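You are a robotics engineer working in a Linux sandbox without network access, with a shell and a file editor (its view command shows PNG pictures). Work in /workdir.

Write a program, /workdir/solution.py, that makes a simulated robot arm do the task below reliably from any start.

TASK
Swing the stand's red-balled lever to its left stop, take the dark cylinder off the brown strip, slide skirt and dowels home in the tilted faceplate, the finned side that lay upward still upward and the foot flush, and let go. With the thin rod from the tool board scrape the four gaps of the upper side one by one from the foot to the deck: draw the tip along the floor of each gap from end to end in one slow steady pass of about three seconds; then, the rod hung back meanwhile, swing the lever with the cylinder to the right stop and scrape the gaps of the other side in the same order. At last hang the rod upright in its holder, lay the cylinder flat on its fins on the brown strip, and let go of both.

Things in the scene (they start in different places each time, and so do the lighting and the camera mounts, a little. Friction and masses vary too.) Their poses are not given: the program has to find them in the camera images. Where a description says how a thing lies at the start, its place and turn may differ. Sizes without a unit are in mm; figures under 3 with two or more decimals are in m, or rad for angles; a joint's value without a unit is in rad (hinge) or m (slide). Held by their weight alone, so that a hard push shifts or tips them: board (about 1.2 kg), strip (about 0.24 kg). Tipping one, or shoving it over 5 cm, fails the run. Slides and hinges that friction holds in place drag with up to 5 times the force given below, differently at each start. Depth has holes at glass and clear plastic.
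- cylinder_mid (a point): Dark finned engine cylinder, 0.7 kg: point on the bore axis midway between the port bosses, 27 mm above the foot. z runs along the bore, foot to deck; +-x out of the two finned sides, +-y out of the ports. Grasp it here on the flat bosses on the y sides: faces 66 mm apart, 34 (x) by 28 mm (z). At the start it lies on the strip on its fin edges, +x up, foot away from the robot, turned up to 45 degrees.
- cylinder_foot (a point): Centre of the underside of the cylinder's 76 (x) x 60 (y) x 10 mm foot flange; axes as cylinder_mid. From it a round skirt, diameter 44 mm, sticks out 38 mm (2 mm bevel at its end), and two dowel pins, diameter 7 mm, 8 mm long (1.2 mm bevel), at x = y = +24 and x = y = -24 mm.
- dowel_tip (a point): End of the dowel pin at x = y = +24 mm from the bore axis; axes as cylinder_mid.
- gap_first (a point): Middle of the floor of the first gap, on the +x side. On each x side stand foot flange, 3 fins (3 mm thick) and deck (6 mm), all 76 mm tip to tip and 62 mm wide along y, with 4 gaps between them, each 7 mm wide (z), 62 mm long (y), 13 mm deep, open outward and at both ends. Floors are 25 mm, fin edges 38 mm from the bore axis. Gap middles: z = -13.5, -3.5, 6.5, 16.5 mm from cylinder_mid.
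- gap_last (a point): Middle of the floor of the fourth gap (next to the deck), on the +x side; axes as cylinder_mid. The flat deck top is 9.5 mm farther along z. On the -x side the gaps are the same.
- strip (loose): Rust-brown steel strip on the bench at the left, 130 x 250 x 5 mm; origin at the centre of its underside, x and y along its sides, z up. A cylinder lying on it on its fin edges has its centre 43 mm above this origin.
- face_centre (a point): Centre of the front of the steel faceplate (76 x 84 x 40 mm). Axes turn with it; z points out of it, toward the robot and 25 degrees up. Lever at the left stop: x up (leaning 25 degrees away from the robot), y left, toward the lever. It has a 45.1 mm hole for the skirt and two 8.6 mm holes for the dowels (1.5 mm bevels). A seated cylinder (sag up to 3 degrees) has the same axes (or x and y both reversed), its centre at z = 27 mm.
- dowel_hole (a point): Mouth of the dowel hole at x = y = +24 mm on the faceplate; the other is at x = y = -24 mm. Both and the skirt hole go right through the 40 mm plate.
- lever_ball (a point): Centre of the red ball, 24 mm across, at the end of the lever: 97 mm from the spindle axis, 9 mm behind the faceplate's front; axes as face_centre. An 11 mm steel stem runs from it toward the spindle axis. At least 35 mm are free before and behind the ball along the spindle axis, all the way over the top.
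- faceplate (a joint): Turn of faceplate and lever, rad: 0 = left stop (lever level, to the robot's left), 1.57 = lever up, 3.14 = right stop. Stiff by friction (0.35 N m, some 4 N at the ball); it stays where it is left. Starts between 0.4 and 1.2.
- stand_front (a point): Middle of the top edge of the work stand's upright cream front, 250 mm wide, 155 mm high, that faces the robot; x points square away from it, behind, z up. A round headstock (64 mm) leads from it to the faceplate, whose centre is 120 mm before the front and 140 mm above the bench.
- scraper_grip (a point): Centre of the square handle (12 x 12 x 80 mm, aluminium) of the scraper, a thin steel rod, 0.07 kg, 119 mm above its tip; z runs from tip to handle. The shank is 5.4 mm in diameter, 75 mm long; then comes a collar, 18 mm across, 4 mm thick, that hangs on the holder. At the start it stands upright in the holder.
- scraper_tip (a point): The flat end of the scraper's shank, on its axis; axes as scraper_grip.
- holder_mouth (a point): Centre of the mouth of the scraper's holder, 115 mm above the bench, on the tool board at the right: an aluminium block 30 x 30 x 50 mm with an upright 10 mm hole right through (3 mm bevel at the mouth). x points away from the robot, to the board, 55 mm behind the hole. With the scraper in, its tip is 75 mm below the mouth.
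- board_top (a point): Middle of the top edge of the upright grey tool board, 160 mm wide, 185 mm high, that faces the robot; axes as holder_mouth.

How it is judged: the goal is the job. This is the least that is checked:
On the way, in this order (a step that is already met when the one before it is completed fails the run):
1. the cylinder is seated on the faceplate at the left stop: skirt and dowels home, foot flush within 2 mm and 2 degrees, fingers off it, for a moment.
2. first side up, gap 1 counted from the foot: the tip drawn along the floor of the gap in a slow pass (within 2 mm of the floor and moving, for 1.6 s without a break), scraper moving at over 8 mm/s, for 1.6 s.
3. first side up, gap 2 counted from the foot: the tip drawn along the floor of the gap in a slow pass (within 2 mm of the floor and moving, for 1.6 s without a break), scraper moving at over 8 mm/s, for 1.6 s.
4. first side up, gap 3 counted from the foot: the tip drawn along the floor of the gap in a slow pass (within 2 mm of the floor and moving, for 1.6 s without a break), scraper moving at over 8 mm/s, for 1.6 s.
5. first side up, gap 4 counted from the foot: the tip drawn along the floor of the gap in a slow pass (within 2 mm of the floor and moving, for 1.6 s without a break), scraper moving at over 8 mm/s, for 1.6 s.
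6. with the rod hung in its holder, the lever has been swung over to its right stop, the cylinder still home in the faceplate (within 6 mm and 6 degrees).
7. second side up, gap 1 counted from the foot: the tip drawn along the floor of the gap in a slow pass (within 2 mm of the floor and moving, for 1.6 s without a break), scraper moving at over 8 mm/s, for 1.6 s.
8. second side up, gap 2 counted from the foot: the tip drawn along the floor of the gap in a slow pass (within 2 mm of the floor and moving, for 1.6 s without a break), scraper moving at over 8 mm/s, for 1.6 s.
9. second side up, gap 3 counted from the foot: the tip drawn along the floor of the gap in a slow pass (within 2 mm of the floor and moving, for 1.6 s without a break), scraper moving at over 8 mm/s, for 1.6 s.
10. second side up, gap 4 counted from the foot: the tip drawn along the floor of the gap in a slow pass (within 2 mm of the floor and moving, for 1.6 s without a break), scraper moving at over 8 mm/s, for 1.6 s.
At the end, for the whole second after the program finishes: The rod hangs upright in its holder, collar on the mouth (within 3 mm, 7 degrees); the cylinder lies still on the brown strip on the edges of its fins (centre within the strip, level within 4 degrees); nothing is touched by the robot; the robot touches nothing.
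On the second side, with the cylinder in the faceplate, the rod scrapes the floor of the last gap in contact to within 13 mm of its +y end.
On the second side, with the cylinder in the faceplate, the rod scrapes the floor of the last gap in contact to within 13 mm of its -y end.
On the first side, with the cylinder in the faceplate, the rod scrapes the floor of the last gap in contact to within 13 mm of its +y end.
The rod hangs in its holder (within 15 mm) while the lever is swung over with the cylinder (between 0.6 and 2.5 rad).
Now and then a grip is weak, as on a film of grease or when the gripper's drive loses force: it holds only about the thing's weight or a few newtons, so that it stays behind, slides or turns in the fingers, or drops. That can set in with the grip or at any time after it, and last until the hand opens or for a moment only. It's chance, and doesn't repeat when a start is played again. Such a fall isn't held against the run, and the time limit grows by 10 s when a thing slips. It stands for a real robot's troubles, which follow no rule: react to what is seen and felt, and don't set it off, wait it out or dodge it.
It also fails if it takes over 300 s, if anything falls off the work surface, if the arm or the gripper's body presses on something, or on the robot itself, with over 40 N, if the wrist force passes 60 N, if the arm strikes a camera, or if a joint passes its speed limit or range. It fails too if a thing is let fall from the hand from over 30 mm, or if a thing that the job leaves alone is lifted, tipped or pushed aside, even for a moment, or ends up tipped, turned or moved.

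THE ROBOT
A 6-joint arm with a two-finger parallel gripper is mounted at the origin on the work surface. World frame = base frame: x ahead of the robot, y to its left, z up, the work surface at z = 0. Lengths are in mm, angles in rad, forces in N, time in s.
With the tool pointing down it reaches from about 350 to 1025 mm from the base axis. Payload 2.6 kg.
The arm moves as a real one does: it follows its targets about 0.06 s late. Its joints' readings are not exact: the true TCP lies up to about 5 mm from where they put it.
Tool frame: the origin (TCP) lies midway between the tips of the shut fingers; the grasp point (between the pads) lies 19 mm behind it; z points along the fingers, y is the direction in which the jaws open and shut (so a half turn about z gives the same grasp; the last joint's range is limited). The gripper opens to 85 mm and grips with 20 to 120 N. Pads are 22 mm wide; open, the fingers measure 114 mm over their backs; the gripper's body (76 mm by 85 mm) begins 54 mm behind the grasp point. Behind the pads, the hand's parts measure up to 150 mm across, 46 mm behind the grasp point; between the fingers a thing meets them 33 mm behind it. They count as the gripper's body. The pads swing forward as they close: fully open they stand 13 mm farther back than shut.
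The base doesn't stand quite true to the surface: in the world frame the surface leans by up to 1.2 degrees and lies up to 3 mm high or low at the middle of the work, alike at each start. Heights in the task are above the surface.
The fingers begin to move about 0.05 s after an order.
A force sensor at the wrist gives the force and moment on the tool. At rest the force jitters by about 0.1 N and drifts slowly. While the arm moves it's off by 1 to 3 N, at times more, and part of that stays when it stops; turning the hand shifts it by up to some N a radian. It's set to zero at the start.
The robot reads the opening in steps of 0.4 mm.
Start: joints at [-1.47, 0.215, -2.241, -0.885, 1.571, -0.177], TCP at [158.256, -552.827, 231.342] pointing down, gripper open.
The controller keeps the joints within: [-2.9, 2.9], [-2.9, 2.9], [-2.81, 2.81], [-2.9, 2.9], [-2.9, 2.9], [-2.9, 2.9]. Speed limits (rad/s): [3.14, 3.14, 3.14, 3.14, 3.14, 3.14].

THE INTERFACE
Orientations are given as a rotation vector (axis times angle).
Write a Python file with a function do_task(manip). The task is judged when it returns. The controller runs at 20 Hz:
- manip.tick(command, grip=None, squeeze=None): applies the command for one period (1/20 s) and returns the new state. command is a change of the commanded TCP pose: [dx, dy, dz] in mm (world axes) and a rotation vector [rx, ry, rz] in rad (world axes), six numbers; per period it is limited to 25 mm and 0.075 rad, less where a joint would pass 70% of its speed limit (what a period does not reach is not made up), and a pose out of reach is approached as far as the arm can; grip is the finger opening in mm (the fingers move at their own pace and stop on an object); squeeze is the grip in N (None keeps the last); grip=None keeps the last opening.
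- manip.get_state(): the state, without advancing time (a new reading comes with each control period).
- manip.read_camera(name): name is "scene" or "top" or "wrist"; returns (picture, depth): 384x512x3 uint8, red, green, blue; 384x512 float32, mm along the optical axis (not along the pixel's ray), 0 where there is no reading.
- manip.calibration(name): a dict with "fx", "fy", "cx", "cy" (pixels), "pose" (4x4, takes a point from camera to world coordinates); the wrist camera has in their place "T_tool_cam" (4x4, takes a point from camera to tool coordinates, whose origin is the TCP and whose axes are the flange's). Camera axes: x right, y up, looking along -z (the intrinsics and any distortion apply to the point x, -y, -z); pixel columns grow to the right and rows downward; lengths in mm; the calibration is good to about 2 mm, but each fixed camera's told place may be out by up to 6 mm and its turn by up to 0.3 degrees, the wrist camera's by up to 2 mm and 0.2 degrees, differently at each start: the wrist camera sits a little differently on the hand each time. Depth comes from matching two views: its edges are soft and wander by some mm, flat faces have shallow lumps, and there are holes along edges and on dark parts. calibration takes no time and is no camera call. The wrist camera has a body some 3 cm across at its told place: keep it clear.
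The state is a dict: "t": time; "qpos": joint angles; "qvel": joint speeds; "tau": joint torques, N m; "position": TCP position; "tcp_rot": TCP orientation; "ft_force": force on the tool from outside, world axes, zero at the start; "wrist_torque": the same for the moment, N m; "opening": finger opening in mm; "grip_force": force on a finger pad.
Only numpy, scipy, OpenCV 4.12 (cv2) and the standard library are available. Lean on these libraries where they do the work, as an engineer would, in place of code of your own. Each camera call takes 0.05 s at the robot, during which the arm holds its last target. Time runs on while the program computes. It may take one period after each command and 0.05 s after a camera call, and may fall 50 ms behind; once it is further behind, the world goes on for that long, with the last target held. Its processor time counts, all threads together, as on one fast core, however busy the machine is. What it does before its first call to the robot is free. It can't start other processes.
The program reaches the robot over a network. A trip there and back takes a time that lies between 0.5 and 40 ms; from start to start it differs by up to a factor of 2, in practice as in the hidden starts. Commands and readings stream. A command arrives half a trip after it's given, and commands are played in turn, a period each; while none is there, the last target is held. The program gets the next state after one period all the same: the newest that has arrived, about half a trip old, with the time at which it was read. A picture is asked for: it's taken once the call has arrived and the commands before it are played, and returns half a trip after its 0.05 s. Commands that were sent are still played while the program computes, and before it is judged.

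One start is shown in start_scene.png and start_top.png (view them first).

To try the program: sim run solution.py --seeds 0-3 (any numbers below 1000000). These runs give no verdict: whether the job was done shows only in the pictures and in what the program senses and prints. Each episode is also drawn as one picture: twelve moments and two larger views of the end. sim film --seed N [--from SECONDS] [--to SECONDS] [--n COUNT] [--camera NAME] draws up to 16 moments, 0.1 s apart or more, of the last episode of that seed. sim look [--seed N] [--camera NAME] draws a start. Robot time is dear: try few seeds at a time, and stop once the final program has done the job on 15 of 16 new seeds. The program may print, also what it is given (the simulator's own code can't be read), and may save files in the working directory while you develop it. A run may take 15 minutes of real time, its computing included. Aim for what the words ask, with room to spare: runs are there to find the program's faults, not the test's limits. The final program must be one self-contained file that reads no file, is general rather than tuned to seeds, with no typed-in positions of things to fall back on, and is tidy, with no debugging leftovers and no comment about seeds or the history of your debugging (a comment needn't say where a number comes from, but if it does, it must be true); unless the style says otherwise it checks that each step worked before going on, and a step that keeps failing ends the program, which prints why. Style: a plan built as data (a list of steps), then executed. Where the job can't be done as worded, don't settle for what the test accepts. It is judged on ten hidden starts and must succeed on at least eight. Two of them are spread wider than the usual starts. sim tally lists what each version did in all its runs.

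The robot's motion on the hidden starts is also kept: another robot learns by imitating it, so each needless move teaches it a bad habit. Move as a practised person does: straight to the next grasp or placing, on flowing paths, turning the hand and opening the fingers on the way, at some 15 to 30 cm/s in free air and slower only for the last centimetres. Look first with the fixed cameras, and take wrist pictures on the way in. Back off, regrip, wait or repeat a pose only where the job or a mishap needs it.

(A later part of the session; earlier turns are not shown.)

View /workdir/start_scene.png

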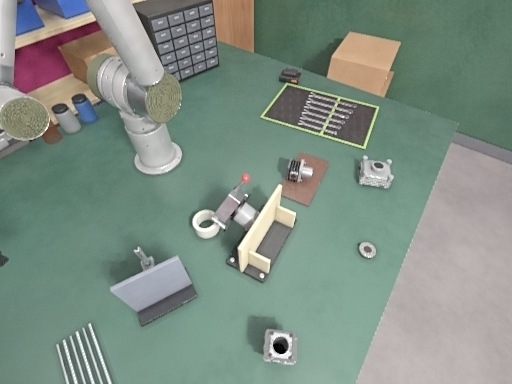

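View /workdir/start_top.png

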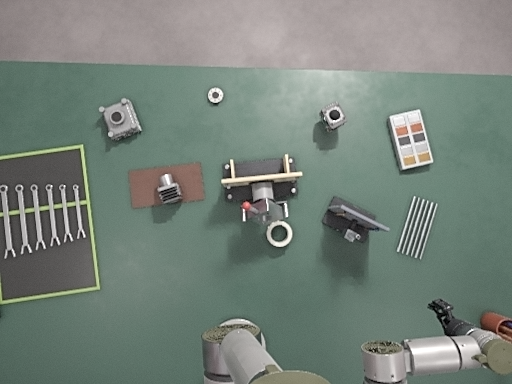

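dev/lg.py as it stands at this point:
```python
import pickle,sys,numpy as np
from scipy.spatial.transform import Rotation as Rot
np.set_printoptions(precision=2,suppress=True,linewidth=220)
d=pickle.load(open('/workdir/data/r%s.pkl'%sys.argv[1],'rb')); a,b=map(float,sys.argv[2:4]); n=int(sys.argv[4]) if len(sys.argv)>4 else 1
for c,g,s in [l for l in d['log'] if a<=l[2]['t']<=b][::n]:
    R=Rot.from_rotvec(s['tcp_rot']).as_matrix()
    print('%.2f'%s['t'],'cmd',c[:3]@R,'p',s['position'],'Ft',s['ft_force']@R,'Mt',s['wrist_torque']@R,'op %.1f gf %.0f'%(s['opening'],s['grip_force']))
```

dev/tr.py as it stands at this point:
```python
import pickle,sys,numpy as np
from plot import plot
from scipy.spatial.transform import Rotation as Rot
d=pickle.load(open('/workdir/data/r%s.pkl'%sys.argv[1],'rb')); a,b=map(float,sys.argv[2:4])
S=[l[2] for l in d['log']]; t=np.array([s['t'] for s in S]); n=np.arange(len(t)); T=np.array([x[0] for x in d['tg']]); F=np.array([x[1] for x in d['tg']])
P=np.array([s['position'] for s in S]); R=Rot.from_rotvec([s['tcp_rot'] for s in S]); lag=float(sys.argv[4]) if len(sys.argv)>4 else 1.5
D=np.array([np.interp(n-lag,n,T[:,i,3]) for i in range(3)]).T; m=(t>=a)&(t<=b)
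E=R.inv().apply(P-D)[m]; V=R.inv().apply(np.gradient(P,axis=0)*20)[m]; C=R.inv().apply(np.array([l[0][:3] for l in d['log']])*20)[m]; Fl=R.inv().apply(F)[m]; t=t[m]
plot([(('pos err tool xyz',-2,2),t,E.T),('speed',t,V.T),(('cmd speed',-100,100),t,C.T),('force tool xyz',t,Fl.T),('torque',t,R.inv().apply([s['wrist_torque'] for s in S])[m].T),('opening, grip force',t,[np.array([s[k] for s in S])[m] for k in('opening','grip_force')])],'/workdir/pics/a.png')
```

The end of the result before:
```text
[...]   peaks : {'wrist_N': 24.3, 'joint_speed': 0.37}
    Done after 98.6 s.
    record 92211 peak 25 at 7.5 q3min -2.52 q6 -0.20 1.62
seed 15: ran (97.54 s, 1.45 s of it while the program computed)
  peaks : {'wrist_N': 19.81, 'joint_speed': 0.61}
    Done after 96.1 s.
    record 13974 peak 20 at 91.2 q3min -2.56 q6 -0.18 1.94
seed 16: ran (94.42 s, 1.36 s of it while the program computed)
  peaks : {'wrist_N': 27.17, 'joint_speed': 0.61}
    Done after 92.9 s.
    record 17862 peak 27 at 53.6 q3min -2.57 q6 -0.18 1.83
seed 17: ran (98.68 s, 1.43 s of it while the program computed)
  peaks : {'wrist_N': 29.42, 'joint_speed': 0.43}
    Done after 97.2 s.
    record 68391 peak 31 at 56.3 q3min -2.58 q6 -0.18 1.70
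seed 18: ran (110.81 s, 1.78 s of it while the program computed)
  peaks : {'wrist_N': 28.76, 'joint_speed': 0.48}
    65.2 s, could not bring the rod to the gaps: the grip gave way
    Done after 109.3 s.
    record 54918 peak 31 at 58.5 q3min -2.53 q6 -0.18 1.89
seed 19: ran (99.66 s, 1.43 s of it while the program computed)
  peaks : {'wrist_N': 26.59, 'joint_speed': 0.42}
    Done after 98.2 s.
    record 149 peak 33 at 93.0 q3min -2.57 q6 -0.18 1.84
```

```bash
cd /workdir/dev; cat > st.py <<'E'
import re,sys,numpy as np
np.set_printoptions(precision=2,suppress=True,linewidth=200)
L=[l.strip() for f in sys.argv[1:] for l in open(f)]
for k in ('gap 0','gap 1','gap 2','gap 3','lever \\[','seated','home\\?','sides','shank','gaps ','fins ','holder \\[','rod \\[','hung','cyl \\[','held rod'):
    v=[[float(x) for x in re.findall(r'-?\d+\.?\d*(?:e-?\d+)?',l)] for l in L if re.match(k,l)]
    if not v: continue
    v=np.array(v); print(k,len(v)); print('   min',v.min(0)); print('   med',np.median(v,0)); print('   max',v.max(0))
E
python3 st.py out.txt; python3 lg.py 34994 89.3 91| cut -c1-6,28-; grep -A14 "65.2 s, could" out.txt;  grep -A8 "96.6 s, could" out.txt; python3 tr.py 17862 0 60
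```

View /workdir/pics/a.png

```text
gap 0 24
   min [  0.    23.07  27.57  -0.92  23.46 -30.81  -1.17   5.36   1.1    0.18   0.8    6.7 ]
   med [  0.    24.21  27.81  -0.61  24.2  -28.98  -0.57   6.46   1.54   1.02   5.1    7.7 ]
   max [  0.    24.74  27.99  -0.38  24.99 -27.61   0.04   7.21   1.97   1.72   5.9   11.3 ]
gap 1 24
   min [  1.    23.98 -28.27  -0.99  23.81  27.77  -1.24   4.86  -1.81   0.48  -0.4    6.5 ]
   med [  1.    24.76 -28.06  -0.6   24.38  28.6   -0.33   6.11  -1.24   1.79   4.8    7.95]
   max [  1.    26.05 -27.67  -0.38  24.92  31.25   1.23   7.69  -0.81   2.45   5.5   12.7 ]
gap 2 24
   min [  2.    23.18  27.58  -0.82  23.65 -30.48  -0.85   5.65   0.85   0.23   3.8    6.4 ]
   med [  2.    24.34  27.73  -0.51  24.29 -28.38   0.04   6.3    1.73   2.52   5.     7.3 ]
   max [  2.    25.39  28.14  -0.34  24.69 -27.71   0.49   7.99   2.73   3.37   5.6   12.8 ]
gap 3 24
   min [  3.    24.13 -28.32  -0.74  23.64  27.77  -0.86   4.72  -1.97   0.41   1.3    6.1 ]
   med [  3.    24.95 -28.13  -0.42  24.24  28.68   0.45   5.94  -1.56   2.52   4.8    7.65]
   max [  3.    25.97 -27.71  -0.26  24.63  31.13   1.11   7.32  -0.76   3.12   5.4   11.5 ]
lever \[ 24
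   min [-11.42  12.58   6.43  -0.87]
   med [-8.8  19.38 13.01 89.75]
   max [ -1.34  25.95  14.7  180.86]
seated 12
   min [-1.64 -0.43  1.    1.61 -1.22  8.39]
   med [-0.8   0.44  1.    2.12  0.21  9.68]
   max [ 0.1   1.2   3.    6.78  1.58 14.73]
home\? 12
   min [-0.43]
   med [0.44]
   max [1.14]
sides 12
   min [0.09]
   med [0.51]
   max [1.06]
shank 24
   min [-0.3]
   med [0.2]
   max [0.8]
gaps  24
   min [-0.2   0.76 -2.8 ]
   med [ 0.05  0.83 -1.85]
   max [ 0.4   0.88 -0.6 ]
fins  49
   min [-1.2   0.63 -2.28 -3.05 -1.37 -0.33 -2.69 -1.22]
   med [ 1.4   0.78 -1.22  1.25  0.5   0.01 -1.02 -0.03]
   max [3.8  0.9  0.06 4.55 3.35 0.42 0.04 0.69]
holder \[ 53
   min [-2.59 -6.52 -0.6  27.16 27.02]
   med [-0.06  0.08  0.1  27.95 28.07]
   max [ 1.74  1.06  3.3  29.16 29.33]
rod \[ 28
   min [ -2.32  -2.49   0.   -56.2  235.  ]
   med [ -1.38   0.33   0.     0.45 411.5 ]
   max [ -0.02   1.87   0.    41.8  476.  ]
hung 28
   min [-0.62 -0.54  0.79 -0.81 -0.12 -0.05 -0.41 -0.23 -1.21]
   med [ 0.29  0.15  1.65 -0.02 -0.01  0.05 -0.05  0.12  0.06]
   max [1.01 1.06 2.42 0.86 0.09 0.19 0.44 0.68 0.91]
cyl \[ 48
   min [  -3.73   -6.57   -1.92   -4.19   -1.96   -0.53 6515.  ]
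   med [   -0.45     0.4      0.24    -0.1      0.26     0.   12801.5 ]
   max [    0.4      2.87     7.79     5.02     3.16     0.73 19438.  ]
held rod 177
   min [ -1.35  -0.7  -22.43  -1.6  304.   304.  ]
   med [  0.07   0.    -0.01  -0.1  345.   349.  ]
   max [   1.79   -0.      1.26    0.9   526.   1412.  ]
89.31 1] p [433.62  36.4  148.44] Ft [ 1.76 -0.31 -0.28] Mt [0.02 0.31 0.02] op 72.4 gf 0
89.36 433.52  36.34 148.4 ] Ft [ 1.74 -0.61 -0.43] Mt [0.02 0.32 0.02] op 72.0 gf 0
89.41 433.56  36.2  148.45] Ft [ 1.4   0.71 -0.83] Mt [-0.14  0.28  0.04] op 71.3 gf 0
89.46 433.69  35.77 148.55] Ft [ 0.95  1.14 -2.34] Mt [-0.42  0.1   0.06] op 70.2 gf 1
89.51 433.94  35.36 148.72] Ft [ 0.37  2.2  -2.82] Mt [-0.66  0.01  0.08] op 69.2 gf 2
89.56  ] p [434.15  34.91 148.89] Ft [ 0.25  3.75 -3.72] Mt [-0.89 -0.08  0.1 ] op 68.5 gf 2
89.61  ] p [434.31  34.43 149.02] Ft [-0.7   5.09 -4.37] Mt [-1.14 -0.15  0.11] op 67.4 gf 3
89.66 p [434.46  33.95 149.15] Ft [-1.27  6.05 -5.26] Mt [-1.38 -0.27  0.12] op 66.4 gf 3
89.71 p [434.58  33.77 149.14] Ft [-3.04  5.06 -7.44] Mt [-1.08 -0.63  0.1 ] op 66.0 gf 4
89.76 p [434.58  33.75 149.13] Ft [-3.23  4.87 -7.39] Mt [-1.02 -0.64  0.1 ] op 66.0 gf 4
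89.81 434.59  33.72 149.11] Ft [-3.47  4.32 -8.02] Mt [-0.9  -0.74  0.11] op 66.0 gf 4
89.86 p [434.59  33.71 149.11] Ft [-3.69  4.07 -8.03] Mt [-0.84 -0.71  0.11] op 66.0 gf 4
89.91 p [434.58  33.71 149.09] Ft [-3.33  3.65 -8.04] Mt [-0.77 -0.67  0.09] op 66.0 gf 4
89.96 p [434.59  33.69 149.09] Ft [-3.1   3.33 -7.9 ] Mt [-0.71 -0.66  0.09] op 66.0 gf 4
90.01 p [434.68  33.68 149.19] Ft [ -8.1    2.71 -12.77] Mt [-0.5  -1.6   0.05] op 65.7 gf 19
90.06  ] p [434.86  33.65 149.38] Ft [-14.03   1.57 -19.41] Mt [-0.31 -2.81  0.05] op 65.0 gf 46
90.11 8] p [435.08  33.63 149.66] Ft [-27.6   -0.22 -34.28] Mt [ 0.16 -5.49  0.04] op 63.9 gf 96
90.16 2] p [435.29  33.67 150.02] Ft [-12.83   1.65 -16.77] Mt [-0.4  -2.69  0.09] op 63.5 gf 121
90.21 8] p [434.96  33.64 150.11] Ft [ 0.15  3.29 -3.63] Mt [-0.63  0.1   0.08] op 63.5 gf 120
90.26 1] p [434.55  33.84 150.32] Ft [6.1  2.39 0.18] Mt [-0.53  1.22  0.11] op 63.5 gf 120
90.31 5] p [433.22  33.7  150.77] Ft [ 5.91  3.   -1.18] Mt [-0.62  1.33  0.12] op 63.5 gf 120
90.36 9] p [431.34  33.64 151.73] Ft [5.66 3.59 0.25] Mt [-0.78  1.23  0.16] op 63.5 gf 120
90.41 7] p [429.06  33.51 152.78] Ft [5.87 4.37 0.64] Mt [-0.87  1.18  0.19] op 63.5 gf 120
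90.46 7] p [426.54  33.36 153.96] Ft [6.17 4.12 1.74] Mt [-0.91  1.16  0.21] op 63.5 gf 120
90.51 5] p [423.56  33.14 155.29] Ft [5.69 4.62 2.49] Mt [-0.97  1.15  0.23] op 63.5 gf 120
90.56 3] p [420.26  32.89 156.77] Ft [5.26 5.09 2.52] Mt [-1.04  1.09  0.28] op 63.2 gf 121
90.61 3] p [416.91  32.64 158.26] Ft [5.81 5.82 2.95] Mt [-1.13  1.09  0.32] op 63.2 gf 121
90.66 2] p [413.59  32.35 159.72] Ft [5.54 4.47 3.72] Mt [-1.03  1.05  0.32] op 63.2 gf 121
90.71  ] p [410.3   32.07 161.17] Ft [5.19 4.54 3.89] Mt [-0.99  1.02  0.32] op 63.2 gf 121
90.76  ] p [407.04  31.81 162.61] Ft [5.67 4.66 4.01] Mt [-0.95  1.01  0.33] op 63.2 gf 121
90.81 9] p [403.79  31.55 164.05] Ft [5.37 4.1  3.99] Mt [-0.9   1.    0.32] op 63.2 gf 121
90.86 9] p [400.45  31.64 165.51] Ft [5.33 3.05 4.14] Mt [-0.43  0.8   0.02] op 63.2 gf 121
90.91 2] p [396.36  32.37 166.71] Ft [ 4.41 -0.23  5.69] Mt [0.01 0.66 0.01] op 63.2 gf 121
90.96 p [393.48  32.22 168.06] Ft [1.26 1.58 6.44] Mt [-0.17  0.34  0.03] op 63.2 gf 121
    65.2 s, could not bring the rod to the gaps: the grip gave way
    65.2 get the rod back into its holder
    held rod [ 0.27 -0.    0.05] -0.8 331 337
    held rod [-0.21  0.   -2.03] 0.3 352 359
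    holder [ 0.12 -0.13] 0.1 [27.31 27.92]
    held rod [-0.58 -0.    0.17] 0.9 469 801
    hung [ 0.2   0.44  1.76  0.86 -0.12  0.01] [0.15 0.15 0.06]
    69.3 take the rod
    holder [ 0.   -0.14] 0.4 [27.69 28.45]
    rod [-1.33  0.45 -0.  ] -3.3 445
    72.0 bring the rod to the gaps
    held rod [ 1.18 -0.   -0.21] -0.7 336 340
    shank 0.4
    fins -1.0 0.89 [-1.06  3.25 -1.02] [ 0.42 -0.21 -0.94]
    gaps 0.4 0.84 -2.5
    96.6 s, could not draw the cylinder out: the grip gave way
    96.6 get the hand off the cylinder
    96.8 grasp the cylinder
    fins 2.3 0.77 [-1.9  -0.    1.99] [-0.07 -1.68  0.21]
    99.8 draw the cylinder out
    100.6 lay the cylinder on the strip
    cyl [-1.09  0.2   0.11] [-0.08  0.35  0.07] 19006
    cyl [-0.93  0.85 -0.97] [-0.27  0.17  0.73] 6617
    Done after 105.0 s.
```

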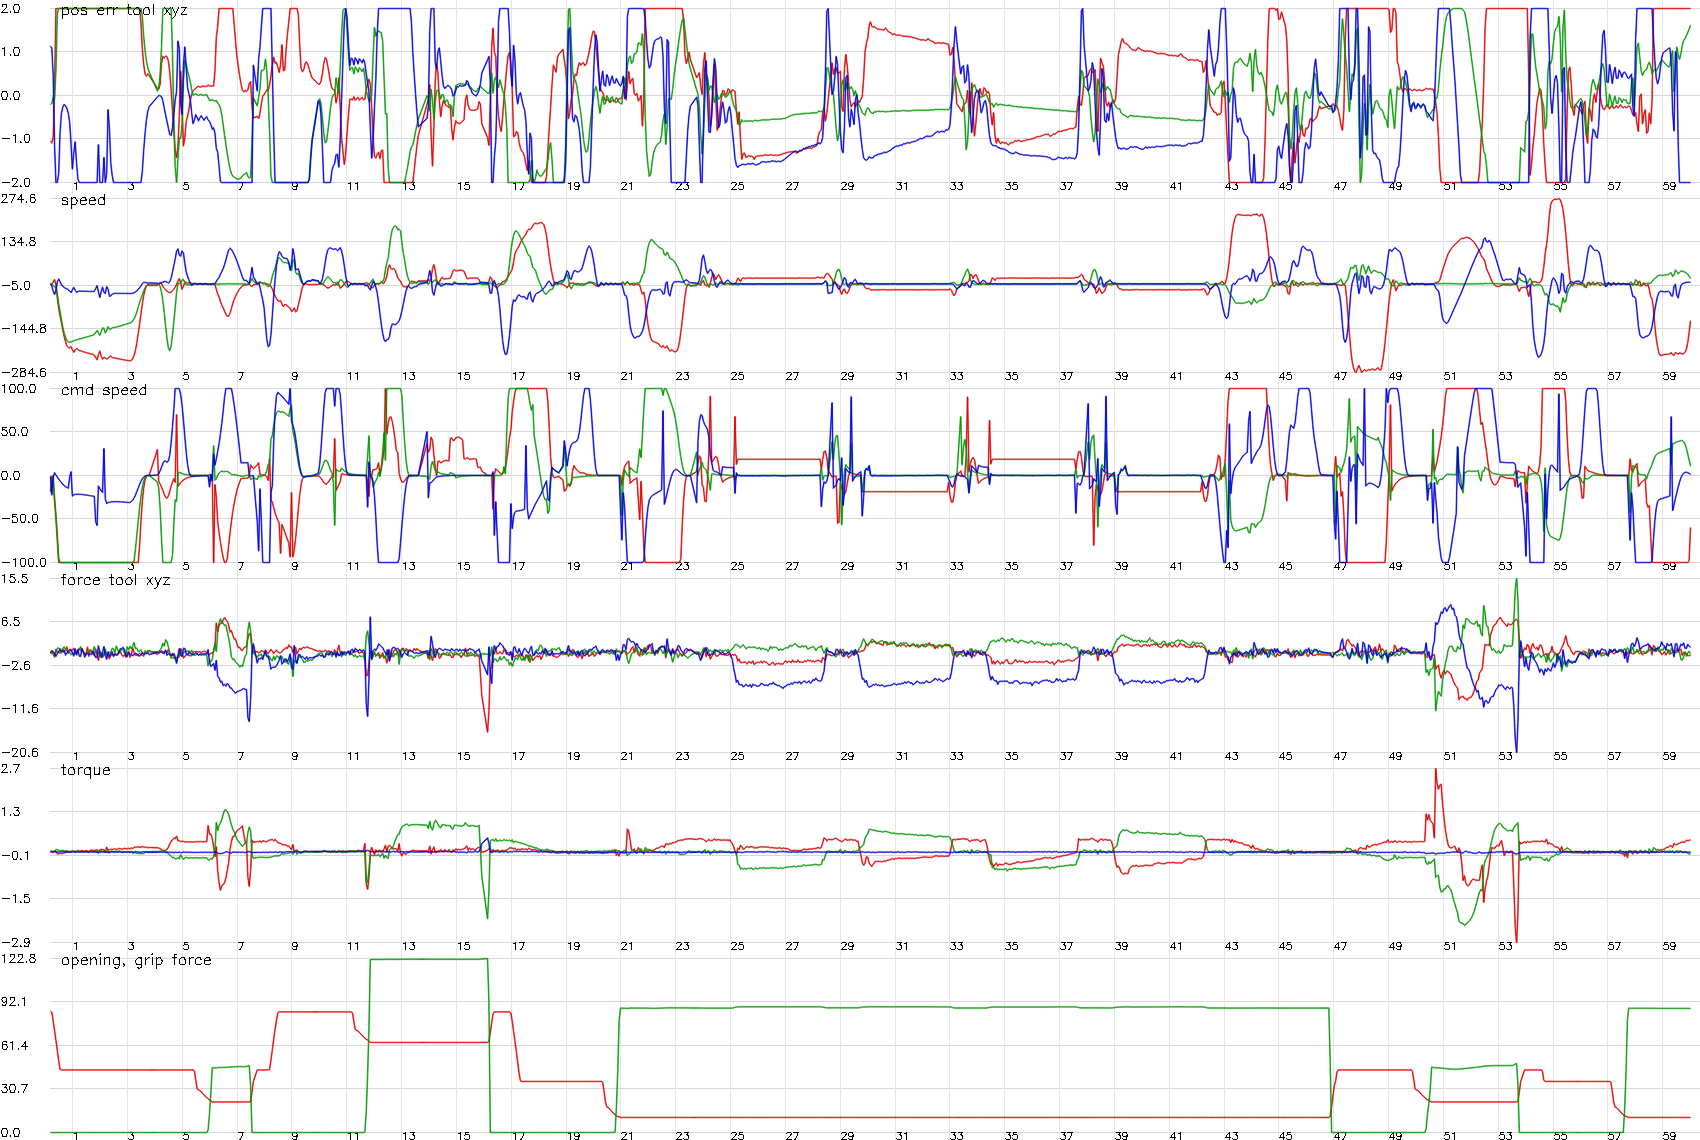

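```bash
cd /workdir; wc -l solution.py; sed -n '/^class Job/,$p' solution.py; sim tally | tail -30
```

```text
1134 solution.py
class Job:
    """The actions that the plan is made of."""

    def __init__(self, manip):
        self.arm = Arm(manip)
        self.scene = None
        self.held = None          # pose of the thing in the hand, in the tool frame
        self.work = None          # the seated cylinder as the rod meets it, upper side +x
        self.rod_hangs = True

    # -- ways about the bench

    def raised(self, height=TRAVEL_HEIGHT):
        """The hand drawn back along its fingers until it is at least so high."""
        T = self.arm.target
        return backed(T, max(0, (self.scene.height(T[:3, 3]) - height) / (T[:3, 2] @ self.scene.up)))

    def passing(self, start, end, y, least_x=-np.inf, least_z=-np.inf):
        """The leg to where the hand's straight way crosses y of the faceplate, moved out to pass clear of it."""
        face = self.scene.face
        a, b = to_local(face, start[:3, 3]), to_local(face, end[:3, 3])
        if (a[1] - y) * (b[1] - y) >= 0:
            return []
        share = (y - a[1]) / (b[1] - a[1])
        T = turn(share * rotvec_of(end @ inverse(start))) @ start
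        T[:3, 3] = to_world(face, np.maximum(a + share * (b - a), (least_x, -np.inf, least_z)))
        return [(T, CARRY if self.arm.grip else FAST)]

    def search_view(self):
        """A wrist view from high above the place where the hand is."""
        x, y, _ = self.arm.target[:3, 3]
        outward = np.array([x, y]) / np.hypot(x, y)
        above = pose((*outward * max(np.hypot(x, y) - 30, 380), 310), heading(outward) * Z) @ HAND_DOWN
        self.arm.move((self.raised(), CARRY), (above, FAST), grip=85, grip_after=0.5)
        return self.arm.inspect()

    # -- looking

    def survey(self):
        self.scene = Scene(self.arm.overview())

    def approach_stand(self):
        arm, scene = self.arm, self.scene
        spot = scene.face @ pose(to_world(turn(-scene.lever * Z), BALL) + (35, -5, 70)) @ JAWS_ALONG_BORE @ turn(X / 4)
        spot[2, 3] = max(spot[2, 3], scene.holder[2, 3] + HANDLE_TOP + 40)
        arm.move((spot, FAST), blend=0.7, grip=44)
        scene.align(arm.inspect())

    # -- the lever

    def ball_grasp(self, lever):
        """The hand on the ball, jaws along the spindle, leaning left to keep its body off the tool board."""
        return self.scene.face @ pose(to_world(turn(-lever * Z), BALL), Z / 4) @ JAWS_ALONG_BORE @ pose(16 * Z)

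    def swing_lever(self, stop):
        arm, scene = self.arm, self.scene
        way = -1 if stop == LEFT else 1
        # The ball creeps across the pads as it turns between them, so it starts off their middle.
        grasp = self.ball_grasp(scene.lever) @ pose(-2.5 * way * X)
        if stop == LEFT:
            legs = [(backed(grasp, 50), CARRY)]
        else:
            clear, hover = self.raised(), backed(grasp, 70)
            legs = [(clear, CARRY), *self.passing(clear, hover, -30, least_x=70), (hover, FAST)]
        arm.move(*legs, (grasp, NEAR), grip=44)
        arm.settle()
        arm.grasp(24, 45)

        offset = arm.target[:3, 3] - self.ball_grasp(scene.lever)[:3, 3]
        speed, drag = 0.0, []
        while True:
            to_go = way * (stop - scene.lever) * BALL[1]
            speed = min(speed + 15, 150, np.sqrt(15 ** 2 + 500 * max(to_go, 0)))
            scene.lever += way * speed * DT / BALL[1]
            axes = scene.plate[:3, :3].T
            offset += arm.give(axes[1:], gain=0.04)
            arm.step(shifted(self.ball_grasp(scene.lever), offset))
            resisting = -way * arm.force @ axes[0]
            if to_go > 0:
                drag.append(resisting)
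            elif to_go < -16 or resisting > np.median(drag[-8:] or [15]) + 5:
                break
            require(arm.holds(), "the ball slipped out of the fingers")
            require(np.linalg.norm(arm.force) < 42, "the lever is too stiff")
        arm.release(44)
        scene.lever = scene.lever_angle(scene.see_ball(arm.glance()))
        print("lever", np.array([to_go, resisting, np.median(drag[-8:] or [0]), np.degrees(scene.lever)]))  # DEBUG
        require(abs(scene.lever - stop) < 0.05, "the lever is short of its stop")
        scene.lever = stop

    def find_lever(self):
        arm, scene = self.arm, self.scene
        arm.release(44)
        y = np.clip(to_local(scene.face, arm.target[:3, 3])[1] + 20, -30, 90)
        arm.move((backed(arm.target, 50), CARRY), (scene.face @ pose((140, y, 35)) @ JAWS_ALONG_BORE, CARRY), limit=45)
        scene.lever = scene.lever_angle(scene.see_ball(arm.inspect()))

    # -- the cylinder

    def grasp_cylinder(self):
        """Take the cylinder by its bosses, be it lying or in the faceplate."""
        arm, scene = self.arm, self.scene
        hover = backed(scene.cylinder @ CYLINDER_GRASP, 80)
        legs = []
        if not close_to(arm.target, hover, 110, 0.8):
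            clear = self.raised(180 if to_local(scene.face, arm.target[:3, 3])[1] > 60 else TRAVEL_HEIGHT)
            legs = [(clear, CARRY), *self.passing(clear, hover, -90, least_x=65)]
        arm.move(*legs, (hover, FAST), grip=85, grip_after=0.4)
        if scene.short_of_home(scene.cylinder) < SKIRT:
            scene.cylinder = scene.see_fins(arm.inspect(), scene.cylinder, 12)
        else:
            scene.cylinder = scene.see_cylinder(arm.inspect(), scene.cylinder, (4, 10, 10, 0.15, 0, 0))
        grasp = scene.cylinder @ CYLINDER_GRASP
        arm.move((backed(grasp, 52), NEAR), (grasp, NEAR), blend=0.4)
        arm.settle()
        self.held = inverse(CYLINDER_GRASP)
        arm.grasp(66, 110)
        arm.force_zero -= CYLINDER_WEIGHT * Z

    def see_held_cylinder(self, view):
        """Update the cylinder's pose in the hand; True if it has hardly moved there."""
        expected = self.arm.hand @ self.held
        seen = self.scene.see_cylinder(view, expected, (4, 1, 4, 0.005, 0.1, 0.005))
        self.held = inverse(self.arm.hand) @ seen
        return close_to(seen, expected, 6, 0.08)

    def on_spindle(self, short):
        """The hand's pose with the held cylinder lined up with the faceplate, so far short of home."""
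        scene = self.scene
        return scene.face @ pose((FOOT + short) * Z, -wrap(scene.lever, np.pi) * Z) @ inverse(self.held)

    def present_cylinder(self):
        """Carry the cylinder round the lever to the mouth of the hole."""
        arm, scene = self.arm, self.scene
        if scene.short_of_home(scene.cylinder) < SKIRT:
            return
        lifted, ready = shifted(arm.target, 60 * scene.up), self.on_spindle(SKIRT + 12)
        arm.move((lifted, CARRY), *self.passing(lifted, ready, 175, least_z=92), (ready, CARRY), blend=0.6)
        view = arm.inspect()
        require(self.see_held_cylinder(view), "the cylinder has slipped in the fingers")
        scene.see_stand(view, (3, 3, 3, 0.003, 0.003, 0, 0.05))
        scene.see_plate_sides(view)
        arm.move((self.on_spindle(SKIRT + 2), 60), blend=0.25)

    def seat_cylinder(self):
        arm, scene = self.arm, self.scene
        axes = scene.face[:3, :3].T
        short = scene.short_of_home(arm.target @ self.held)
        origin, stuck = shifted(arm.target, -short * axes[2]), 0
        while short > -7:
            push = arm.force @ axes[2]
            cylinder = arm.hand @ self.held
            if push > 8 and scene.short_of_home(cylinder) < 3.5:
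                break
            speed = 18 if short > SKIRT - 5 else 45 if short > 11 else 20 if short > 2 else 10
            short -= DT * speed * np.clip(1 - push / 9, 0, 1)
            ease = arm.give(axes[:2], gain=0.03)
            if push > 4 and short > SKIRT - 8:
                # Caught on the rim: the moment about the skirt's end tells on which side.
                away = np.cross(arm.moment_about(to_world(cylinder, -(FOOT + SKIRT) * Z)), axes[2])
                ease = 0.12 * away / np.linalg.norm(away)
            origin = shifted(origin, ease)
            arm.step(shifted(origin, short * axes[2]))
            stuck += push > 4
            require(arm.holds_firmly(), "the grip gave way")
            require(stuck < 50 and np.linalg.norm(arm.force) < 40, "the cylinder does not go in")
        print("seated", np.array([short, scene.short_of_home(cylinder), stuck]), axes @ arm.force)  # DEBUG
        seen = scene.see_fins(arm.glance(), arm.hand @ self.held, 6)
        print("home?", scene.short_of_home(seen).round(2))  # DEBUG
        require(scene.short_of_home(seen) < 2.5, "the cylinder is not home")
        scene.cylinder, self.held = seen, None
        arm.release(85)

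    def draw_cylinder(self):
        """Pull the held cylinder out of the faceplate, if it is in it."""
        arm, scene = self.arm, self.scene
        axes, speed = scene.face[:3, :3].T, 0
        while scene.short_of_home(arm.target @ self.held) < SKIRT + 4:
            speed = min(speed + 10, 70)
            arm.step(shifted(arm.target, speed * DT * axes[2] + arm.give(axes[:2])))
            require(arm.holds_firmly(), "the grip gave way")
            require(np.linalg.norm(arm.force) < 40, "the cylinder sticks in the faceplate")

    def lay_cylinder(self, wary=True):
        """Lay the held cylinder in the middle of the strip."""
        arm, scene = self.arm, self.scene
        lying = scene.strip @ pose(43 * Z, heading(-scene.face[:3, 2]) * Z) @ LYING
        hover = shifted(lying @ inverse(self.held), 30 * scene.up)
        if scene.short_of_home(arm.target @ self.held) < SKIRT + 30:
            clear = shifted(arm.target, 12 * scene.face[:3, 2])
        else:
            clear = shifted(arm.target, max(0, 95 - scene.height(arm.target[:3, 3])) * scene.up)
        arm.move((clear, NEAR), *self.passing(clear, hover, 175, least_z=92), (hover, CARRY), wary=wary)
        view = arm.inspect()
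        if not self.see_held_cylinder(view):
            self.find_held_cylinder(view)
        self.set_down(lying)
        arm.move((backed(arm.target, 85), CARRY))
        scene.cylinder = scene.see_cylinder(arm.inspect(), lying, (4, 6, 6, 0.1, 0.05, 0.05))
        require(self.cylinder_is_laid(), "the cylinder does not lie flat on the strip")

    def set_down(self, lying):
        arm, scene = self.arm, self.scene
        if scene.height((arm.hand @ self.held)[:3, 3]) > scene.height(lying[:3, 3]) + 5:
            arm.move((shifted(lying @ inverse(self.held), 4 * scene.up), NEAR), blend=0.35, wary=False)
            arm.lower(-scene.up, 4, 10)
        arm.release(85)
        scene.cylinder, self.held = lying, None

    def cylinder_is_laid(self):
        scene = self.scene
        x, y, z = to_local(scene.strip, scene.cylinder[:3, 3])
        level = scene.cylinder[:3, 0] @ scene.up > np.cos(0.05)
        return self.held is None and np.hypot(x, y) < 35 and abs(z - 43) < 5 and level

    def find_held_cylinder(self, view):
        """Update the cylinder's pose in the hand, however it has slid or turned there."""
        hand = self.arm.hand
        points = to_world(hand, within(to_local(hand, self.scene.cylinder_points(view, hand[:3, 3])),
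                                       (20, 0, 20), (70, 31, 68)))
        guesses = [hand @ pose((x, 0, z)) @ inverse(JAWS_ON_BOSSES) @ turn(a * Y)
                   for x in range(-20, 31, 10) for z in range(-9, 40, 8) for a in np.arange(-0.75, 0.8, 0.25)]
        require(len(points) > 1000, "the cylinder is not to be seen in the hand")
        guess = likeliest(cylinder_outline, points, guesses)
        self.held = inverse(hand) @ self.scene.see_cylinder(view, guess, (5, 1, 5, 0.005, 0.2, 0.005))

    def free_cylinder(self):
        """After a mishap: have the cylinder at rest at a known place and the hand off it."""
        arm, scene = self.arm, self.scene
        if arm.holds():
            short = scene.short_of_home(arm.hand @ self.held)
            if short < SKIRT - 12:          # the hole holds it
                arm.release(85)
                scene.cylinder, self.held = scene.face @ pose((FOOT + max(short - 3, 0)) * Z), None
                return
            if short < SKIRT + 6:
                out = shifted(arm.target, (SKIRT + 8 - short) * scene.face[:3, 2])
                arm.move((out, 60), blend=0.2, limit=45, wary=False)
            self.find_held_cylinder(arm.glance())
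            x, y, _ = (arm.hand @ self.held)[:3, 3] - scene.cylinder[:3, 3]
            if np.hypot(x, y) < 40 and scene.height(scene.cylinder[:3, 3]) < 55:
                self.set_down(scene.cylinder)
            else:
                self.lay_cylinder(wary=False)
            return
        arm.grip = self.held = None
        view = self.search_view()
        for lump in scene.newcomers(view, 25, 200, 400):
            if scene.height(lump).mean() > 110:
                guess = likeliest(cylinder_outline, lump, [scene.face @ pose((FOOT + d) * Z) for d in range(0, 38, 3)])
                spread = (3, 3, 5, 0.02, 0.05, 0.05)
            else:
                guess, spread = scene.lying_cylinder(lump, np.radians(np.arange(-180, 180, 8))), (5, 5, 5, 0.1, 0, 0)
            seen = fit(cylinder_outline, lump, guess, spread)
            print("lump", len(lump), lump.mean(0), seen.support, seen.pose[:3, 3], np.degrees(heading(-seen.pose[:3, 2])))  # DEBUG
            if seen.support > 0.35 * len(lump):
                scene.cylinder = seen.pose
                return
        raise StepFailed("the cylinder is not to be found on its fins")

    # -- the rod

    def tip(self):
        """The rod's tip in the frame of the seated cylinder."""
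        return to_local(self.work, to_world(self.arm.hand @ self.held, TIP))

    def tip_at(self, x, y, z):
        """The hand's pose that puts the rod's tip at a point of the seated cylinder."""
        return self.work @ pose((x, y, z)) @ JAWS_ALONG_BORE @ pose(-to_world(self.held, TIP))

    def over_holder(self, hand):
        """A pose of the hand at the holder, lifted until the rod has a free way to the cylinder."""
        scene = self.scene
        past_board = heading(to_local(scene.holder, scene.face[:3, 3])) > np.radians(75)
        return shifted(hand, (SHANK + (35 if past_board else 95)) * scene.up)

    def rod_over_stand(self, start, end):
        return self.passing(start, end, -55, least_x=FIN_EDGE + 18 + to_world(self.held, TIP)[2])

    def see_held_rod(self, view):
        """Update the rod's pose in the hand, however it has slid or turned; returns how far its tip has moved."""
        hand, before = self.arm.hand, self.held
        P = view.surface(to_world(hand, 80 * Z), 100)
        P = P[box(to_local(self.scene.holder, P), (35, 0, -55), (60, 80, 55)) > 1.5]
        P = P[box(to_local(self.scene.face, P), (0, 0, 10), (38, 42, 50)) > 3]
        points = within(to_local(hand, P), (0, 0, 90), (90, 12, 88))
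        require(len(points) > 60, "the rod is not to be seen in the hand")
        spread = (3, 0, 3, 0, 0.05, 0)
        seen = fit(rod_shape, points, before, spread, gates=(6, 3), count=300)
        if seen.support < 0.75 * len(points) or not close_to(seen.pose, before, 3, 0.04):
            guesses = [pose((x, 0, -19), a * Y) @ pose((19 + z) * Z) @ inverse(ROD_GRASP)
                       for x in (-6, 0, 6) for z in range(-28, 33, 5) for a in np.arange(-0.6, 0.61, 0.075)]
            other = fit(rod_shape, points, likeliest(rod_shape, points, guesses), spread, gates=(6, 3), count=300)
            seen = max(seen, other, key=lambda f: f.support)
        print("held rod", (inverse(before) @ seen.pose)[:3, 3], np.degrees(rotvec_of(inverse(before) @ seen.pose))[1].round(1), seen.support, len(points))  # DEBUG
        require(seen.support > 100, "the rod is not to be seen in the hand")
        self.held = seen.pose
        return np.linalg.norm(to_world(self.held, TIP) - to_world(before, TIP))

    def look_at_holder(self):
        arm, scene = self.arm, self.scene
        hover = scene.hanging_rod() @ pose((HANDLE_TOP + 22) * Z) @ HAND_DOWN
        arm.move((self.raised(), CARRY), (hover, FAST), grip=36, grip_after=0.6)
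        view = arm.inspect()
        scene.see_holder(view)
        return scene.see_hanging_rod(view)

    def take_rod(self):
        arm = self.arm
        rod = self.look_at_holder()
        self.rod_hangs = False
        require(rod is not None, "the rod is not in its holder")
        arm.move((backed(rod @ ROD_GRASP, 42), NEAR), (rod @ ROD_GRASP, NEAR), blend=0.4)
        arm.settle()
        self.held = inverse(ROD_GRASP)
        arm.grasp(12, 90)

    def aim_rod(self):
        """Bring the rod over the left end of the gaps, where the camera sees both it and them."""
        arm, scene = self.arm, self.scene
        self.work = scene.face @ pose(FOOT * Z)
        hover = self.tip_at(FIN_EDGE + 14, BESIDE, GAPS[0])
        if self.rod_is_in_holder():
            out = self.over_holder(arm.target)
            arm.move((out, 170), *self.rod_over_stand(out, hover), (hover, CARRY))
        else:
            arm.move((self.tip_at(FIN_EDGE + 14, *self.tip()[1:]), 60), (hover, NEAR), blend=0.3)
        view = arm.inspect()
        self.see_held_rod(view)
        require(close_to(self.held, inverse(ROD_GRASP), 15, 0.1), "the rod has slipped in the fingers")
        print("shank", round(shank_shift(view, arm.hand @ self.held), 1))  # DEBUG
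        self.held = self.held @ pose(shank_shift(view, arm.hand @ self.held) * Y)
        self.work = scene.see_gaps(view)

    def rod_is_in_holder(self):
        x, y, z = to_local(self.scene.holder, to_world(self.arm.hand @ self.held, TIP))
        return np.hypot(x, y) < 20 and z < 0

    def scrape(self, gap):
        """Enter a gap at its nearer end and draw the tip along its floor, out of the other end."""
        arm = self.arm
        normal, _, sideways = self.work[:3, :3].T
        way = -np.sign(self.tip()[1])
        x, y, z = FLOOR + 1.5, -way * PASS_END, GAPS[gap]

        def advance():
            arm.step(self.tip_at(x, y, z))
            require(arm.holds_firmly(), "the grip gave way")
            require(np.linalg.norm(arm.force) < 20, "the rod is caught")

        arm.tare()
        above = [(self.tip_at(FIN_EDGE + 3, -way * BESIDE, z), 70)] if self.tip()[0] > FIN_EDGE else []
        arm.move(*above, (self.tip_at(x + 1, -way * BESIDE, z), 50), (self.tip_at(x, y, z), 30), blend=0.2, limit=12)
        while arm.force @ normal < 2.5:
            x -= 0.4
            advance()
            require(x > FLOOR - 6, "the tip does not meet the floor")
        floor, adrift = self.tip()[0], 0
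        log = []  # DEBUG
        while way * y < PASS_END + 2:
            pressing = arm.force @ normal
            x += np.clip(0.025 * (pressing - PASS_FORCE), -0.3, 0.3)
            y += way * 2 * PASS_END * DT / PASS_TIME
            z += arm.give(sideways, slack=2) @ sideways
            advance()
            log.append(np.r_[self.tip() - (0, 0, GAPS[gap]), arm.force @ self.work[:3, :3]])  # DEBUG
            adrift = adrift + 1 if pressing < 1.5 else 0
            require(adrift < 8 and self.tip()[0] > floor - 5, "the tip has lost the floor")
        log = np.array(log); print("gap", gap, log[0, :3], log[-1, :3], "F", log[:, 3:].mean(0), log[2:, 3].min().round(1), log[:, 3].max().round(1))  # DEBUG
        arm.move((self.tip_at(floor + 2, way * BESIDE, z), 35), blend=0.15)
        held = self.held
        require(self.see_held_rod(arm.glance()) < 5, "the rod has slipped in the fingers")
        self.held, self.work = held, self.work @ pose((floor - FLOOR) * X)

    def regrip_rod(self):
        """Take a fresh grip while the rod stands on the floor of a gap."""
        arm = self.arm
        require(arm.holds(), "the rod has fallen")
        self.see_held_rod(arm.glance())
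        x, y, _ = self.tip()
        if x < FLOOR + 3 and abs(y) < PASS_END + 2:
            arm.release(20)
            arm.grasp(12, 90)
            self.see_held_rod(arm.glance())
        require(close_to(self.held, inverse(ROD_GRASP), 15, 0.1), "the rod sits askew in the fingers")

    def hang_rod(self, wary=True):
        arm, scene = self.arm, self.scene
        if not self.rod_is_in_holder():
            home = scene.hanging_rod() @ inverse(self.held)
            clear, over = shifted(arm.target, 35 * (arm.target @ self.held)[:3, 2]), self.over_holder(home)
            arm.move((clear, NEAR), *self.rod_over_stand(clear, over), (over, CARRY),
                     (shifted(home, (SHANK + 12) * scene.up), NEAR), wary=wary)
            view = arm.inspect()
            self.see_held_rod(view)
            scene.see_holder(view)
        home = scene.hanging_rod() @ inverse(self.held)
        mouth = [] if self.rod_is_in_holder() else [(shifted(home, (SHANK + 4) * scene.up), 70),
                                                    (shifted(home, (SHANK - 6) * scene.up), 50)]
        arm.move(*mouth, (shifted(home, 10 * scene.up), NEAR), (shifted(home, 1.5 * scene.up), 40),
                 blend=0.3, limit=8, wary=False)
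        self.see_held_rod(arm.glance())
        print("hung", difference(arm.hand @ self.held, scene.hanging_rod()) * [1, 1, 1, 57, 57, 57], arm.force)  # DEBUG
        require(close_to(arm.hand @ self.held, scene.hanging_rod(), 6, 0.12), "the rod is not down in its holder")
        arm.release(36)
        self.held, self.rod_hangs = None, True

    def stow_rod(self):
        """After a mishap: have the rod hanging in its holder and the hand off it."""
        arm = self.arm
        if arm.holds():
            self.see_held_rod(arm.glance())
            self.hang_rod(wary=False)
            return
        arm.grip = self.held = None
        self.rod_hangs = self.look_at_holder() is not None
        require(self.rod_hangs, "the rod has fallen")


# ---------------------------------------------------------------- the plan

# `remedies` holds the steps to run before the second try, the third, ...; the last of them serves all later tries.
# `goal` tells whether a remedy has already done what the step is for.
Step = namedtuple("Step", "name action arguments remedies goal", defaults=((), ([],), None))
TRIES = 5

FIND_LEVER = Step("find the lever", Job.find_lever)
FREE_CYLINDER = Step("get the hand off the cylinder", Job.free_cylinder)
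GRASP_CYLINDER = Step("grasp the cylinder", Job.grasp_cylinder, remedies=([FREE_CYLINDER],))
PRESENT_CYLINDER = Step("carry the cylinder to the faceplate", Job.present_cylinder,
                        remedies=([FREE_CYLINDER, GRASP_CYLINDER],))
DRAW_CYLINDER = Step("draw the cylinder out", Job.draw_cylinder, remedies=([FREE_CYLINDER, GRASP_CYLINDER],),
                     goal=Job.cylinder_is_laid)
STOW_ROD = Step("get the rod back into its holder", Job.stow_rod)
REGRIP_ROD = Step("regrip the rod", Job.regrip_rod)
TAKE_ROD = Step("take the rod", Job.take_rod, remedies=([STOW_ROD],))
AIM_ROD = Step("bring the rod to the gaps", Job.aim_rod, remedies=([STOW_ROD, TAKE_ROD],))

SCRAPE_UPPER_SIDE = [
    TAKE_ROD,
    AIM_ROD,
    *(Step(f"scrape gap {gap + 1}", Job.scrape, (gap,), ([REGRIP_ROD, AIM_ROD], [STOW_ROD, TAKE_ROD, AIM_ROD]))
      for gap in range(len(GAPS))),
    Step("hang the rod up", Job.hang_rod, remedies=([STOW_ROD],), goal=lambda job: job.rod_hangs),
]

PLAN = [
    Step("survey the bench", Job.survey),
    Step("approach the stand", Job.approach_stand),
    Step("swing the lever to its left stop", Job.swing_lever, (LEFT,), ([FIND_LEVER],)),
    GRASP_CYLINDER,
    PRESENT_CYLINDER,
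    Step("seat the cylinder", Job.seat_cylinder, remedies=([FREE_CYLINDER, GRASP_CYLINDER, PRESENT_CYLINDER],)),
    *SCRAPE_UPPER_SIDE,
    Step("swing the lever to its right stop", Job.swing_lever, (RIGHT,), ([FIND_LEVER],)),
    *SCRAPE_UPPER_SIDE,
    GRASP_CYLINDER,
    DRAW_CYLINDER,
    Step("lay the cylinder on the strip", Job.lay_cylinder, remedies=([FREE_CYLINDER, GRASP_CYLINDER, DRAW_CYLINDER],),
         goal=Job.cylinder_is_laid),
]


def carry_out(job, step):
    """Run a step, with its remedies if need be; False if it keeps failing."""
    remedy = []
    for attempt in range(TRIES):
        try:
            for part in [*remedy, step]:
                if step.goal and step.goal(job):
                    break
                print(f"{job.arm.state['t']:.1f} {part.name}")  # DEBUG
                part.action(job, *part.arguments)
            return True
        except StepFailed as failure:
            print(f"{job.arm.state['t']:.1f} s, could not {part.name}: {failure}")
            remedy = step.remedies[min(attempt, len(step.remedies) - 1)]
    return False


def do_task(manip):
    job = Job(manip)
    for step in PLAN:
        if not carry_out(job, step):
            print(f"Giving up: could not {step.name} in {TRIES} tries.")
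            return
    print(f"Done after {job.arm.state['t']:.1f} s.")
versions 1-2: 14 runs
version 3, dev/run.py: 2 runs, on seeds 0-1; peak wrist force 43 N, highest fall 0 mm, largest shift of a thing to be left alone 0 mm
version 4, dev/run.py: 2 runs, on seeds 0-1; peak wrist force 39 N, highest fall 0 mm, largest shift of a thing to be left alone 0 mm
version 5, dev/ident.py: 2 runs, on seeds 2-3; peak wrist force 3 N, highest fall 0 mm, largest shift of a thing to be left alone 0 mm
version 6, dev/id2.py: 1 runs, on seeds 2; peak wrist force 32 N, highest fall 0 mm, largest shift of a thing to be left alone 0 mm
version 7, dev/id2.py: 1 runs, on seeds 2; peak wrist force 10 N, highest fall 0 mm, largest shift of a thing to be left alone 0 mm
version 8, dev/run.py: 2 runs, on seeds 0-1; peak wrist force 41 N, highest fall 0 mm, largest shift of a thing to be left alone 0 mm
version 9, dev/run.py: 2 runs, on seeds 1-2; peak wrist force 28 N, highest fall 0 mm, largest shift of a thing to be left alone 0 mm
version 10, dev/run.py: 4 runs, on seeds 0-3; peak wrist force 33 N, highest fall 0 mm, largest shift of a thing to be left alone 0 mm
version 11, dev/run.py: 2 runs, on seeds 3-4; peak wrist force 41 N, highest fall 0 mm, largest shift of a thing to be left alone 0 mm
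version 12, dev/run.py: 4 runs, on seeds 4-7; peak wrist force 30 N, highest fall 0 mm, largest shift of a thing to be left alone 0 mm
version 13, dev/run.py: 8 runs, on seeds 8-15; peak wrist force 27 N, highest fall 501 mm, largest shift of a thing to be left alone 0 mm
version 14, dev/run.py: 12 runs, on seeds 8-19; peak wrist force 34 N, highest fall 3 mm, largest shift of a thing to be left alone 0 mm
The program as it stands hasn't run.
```

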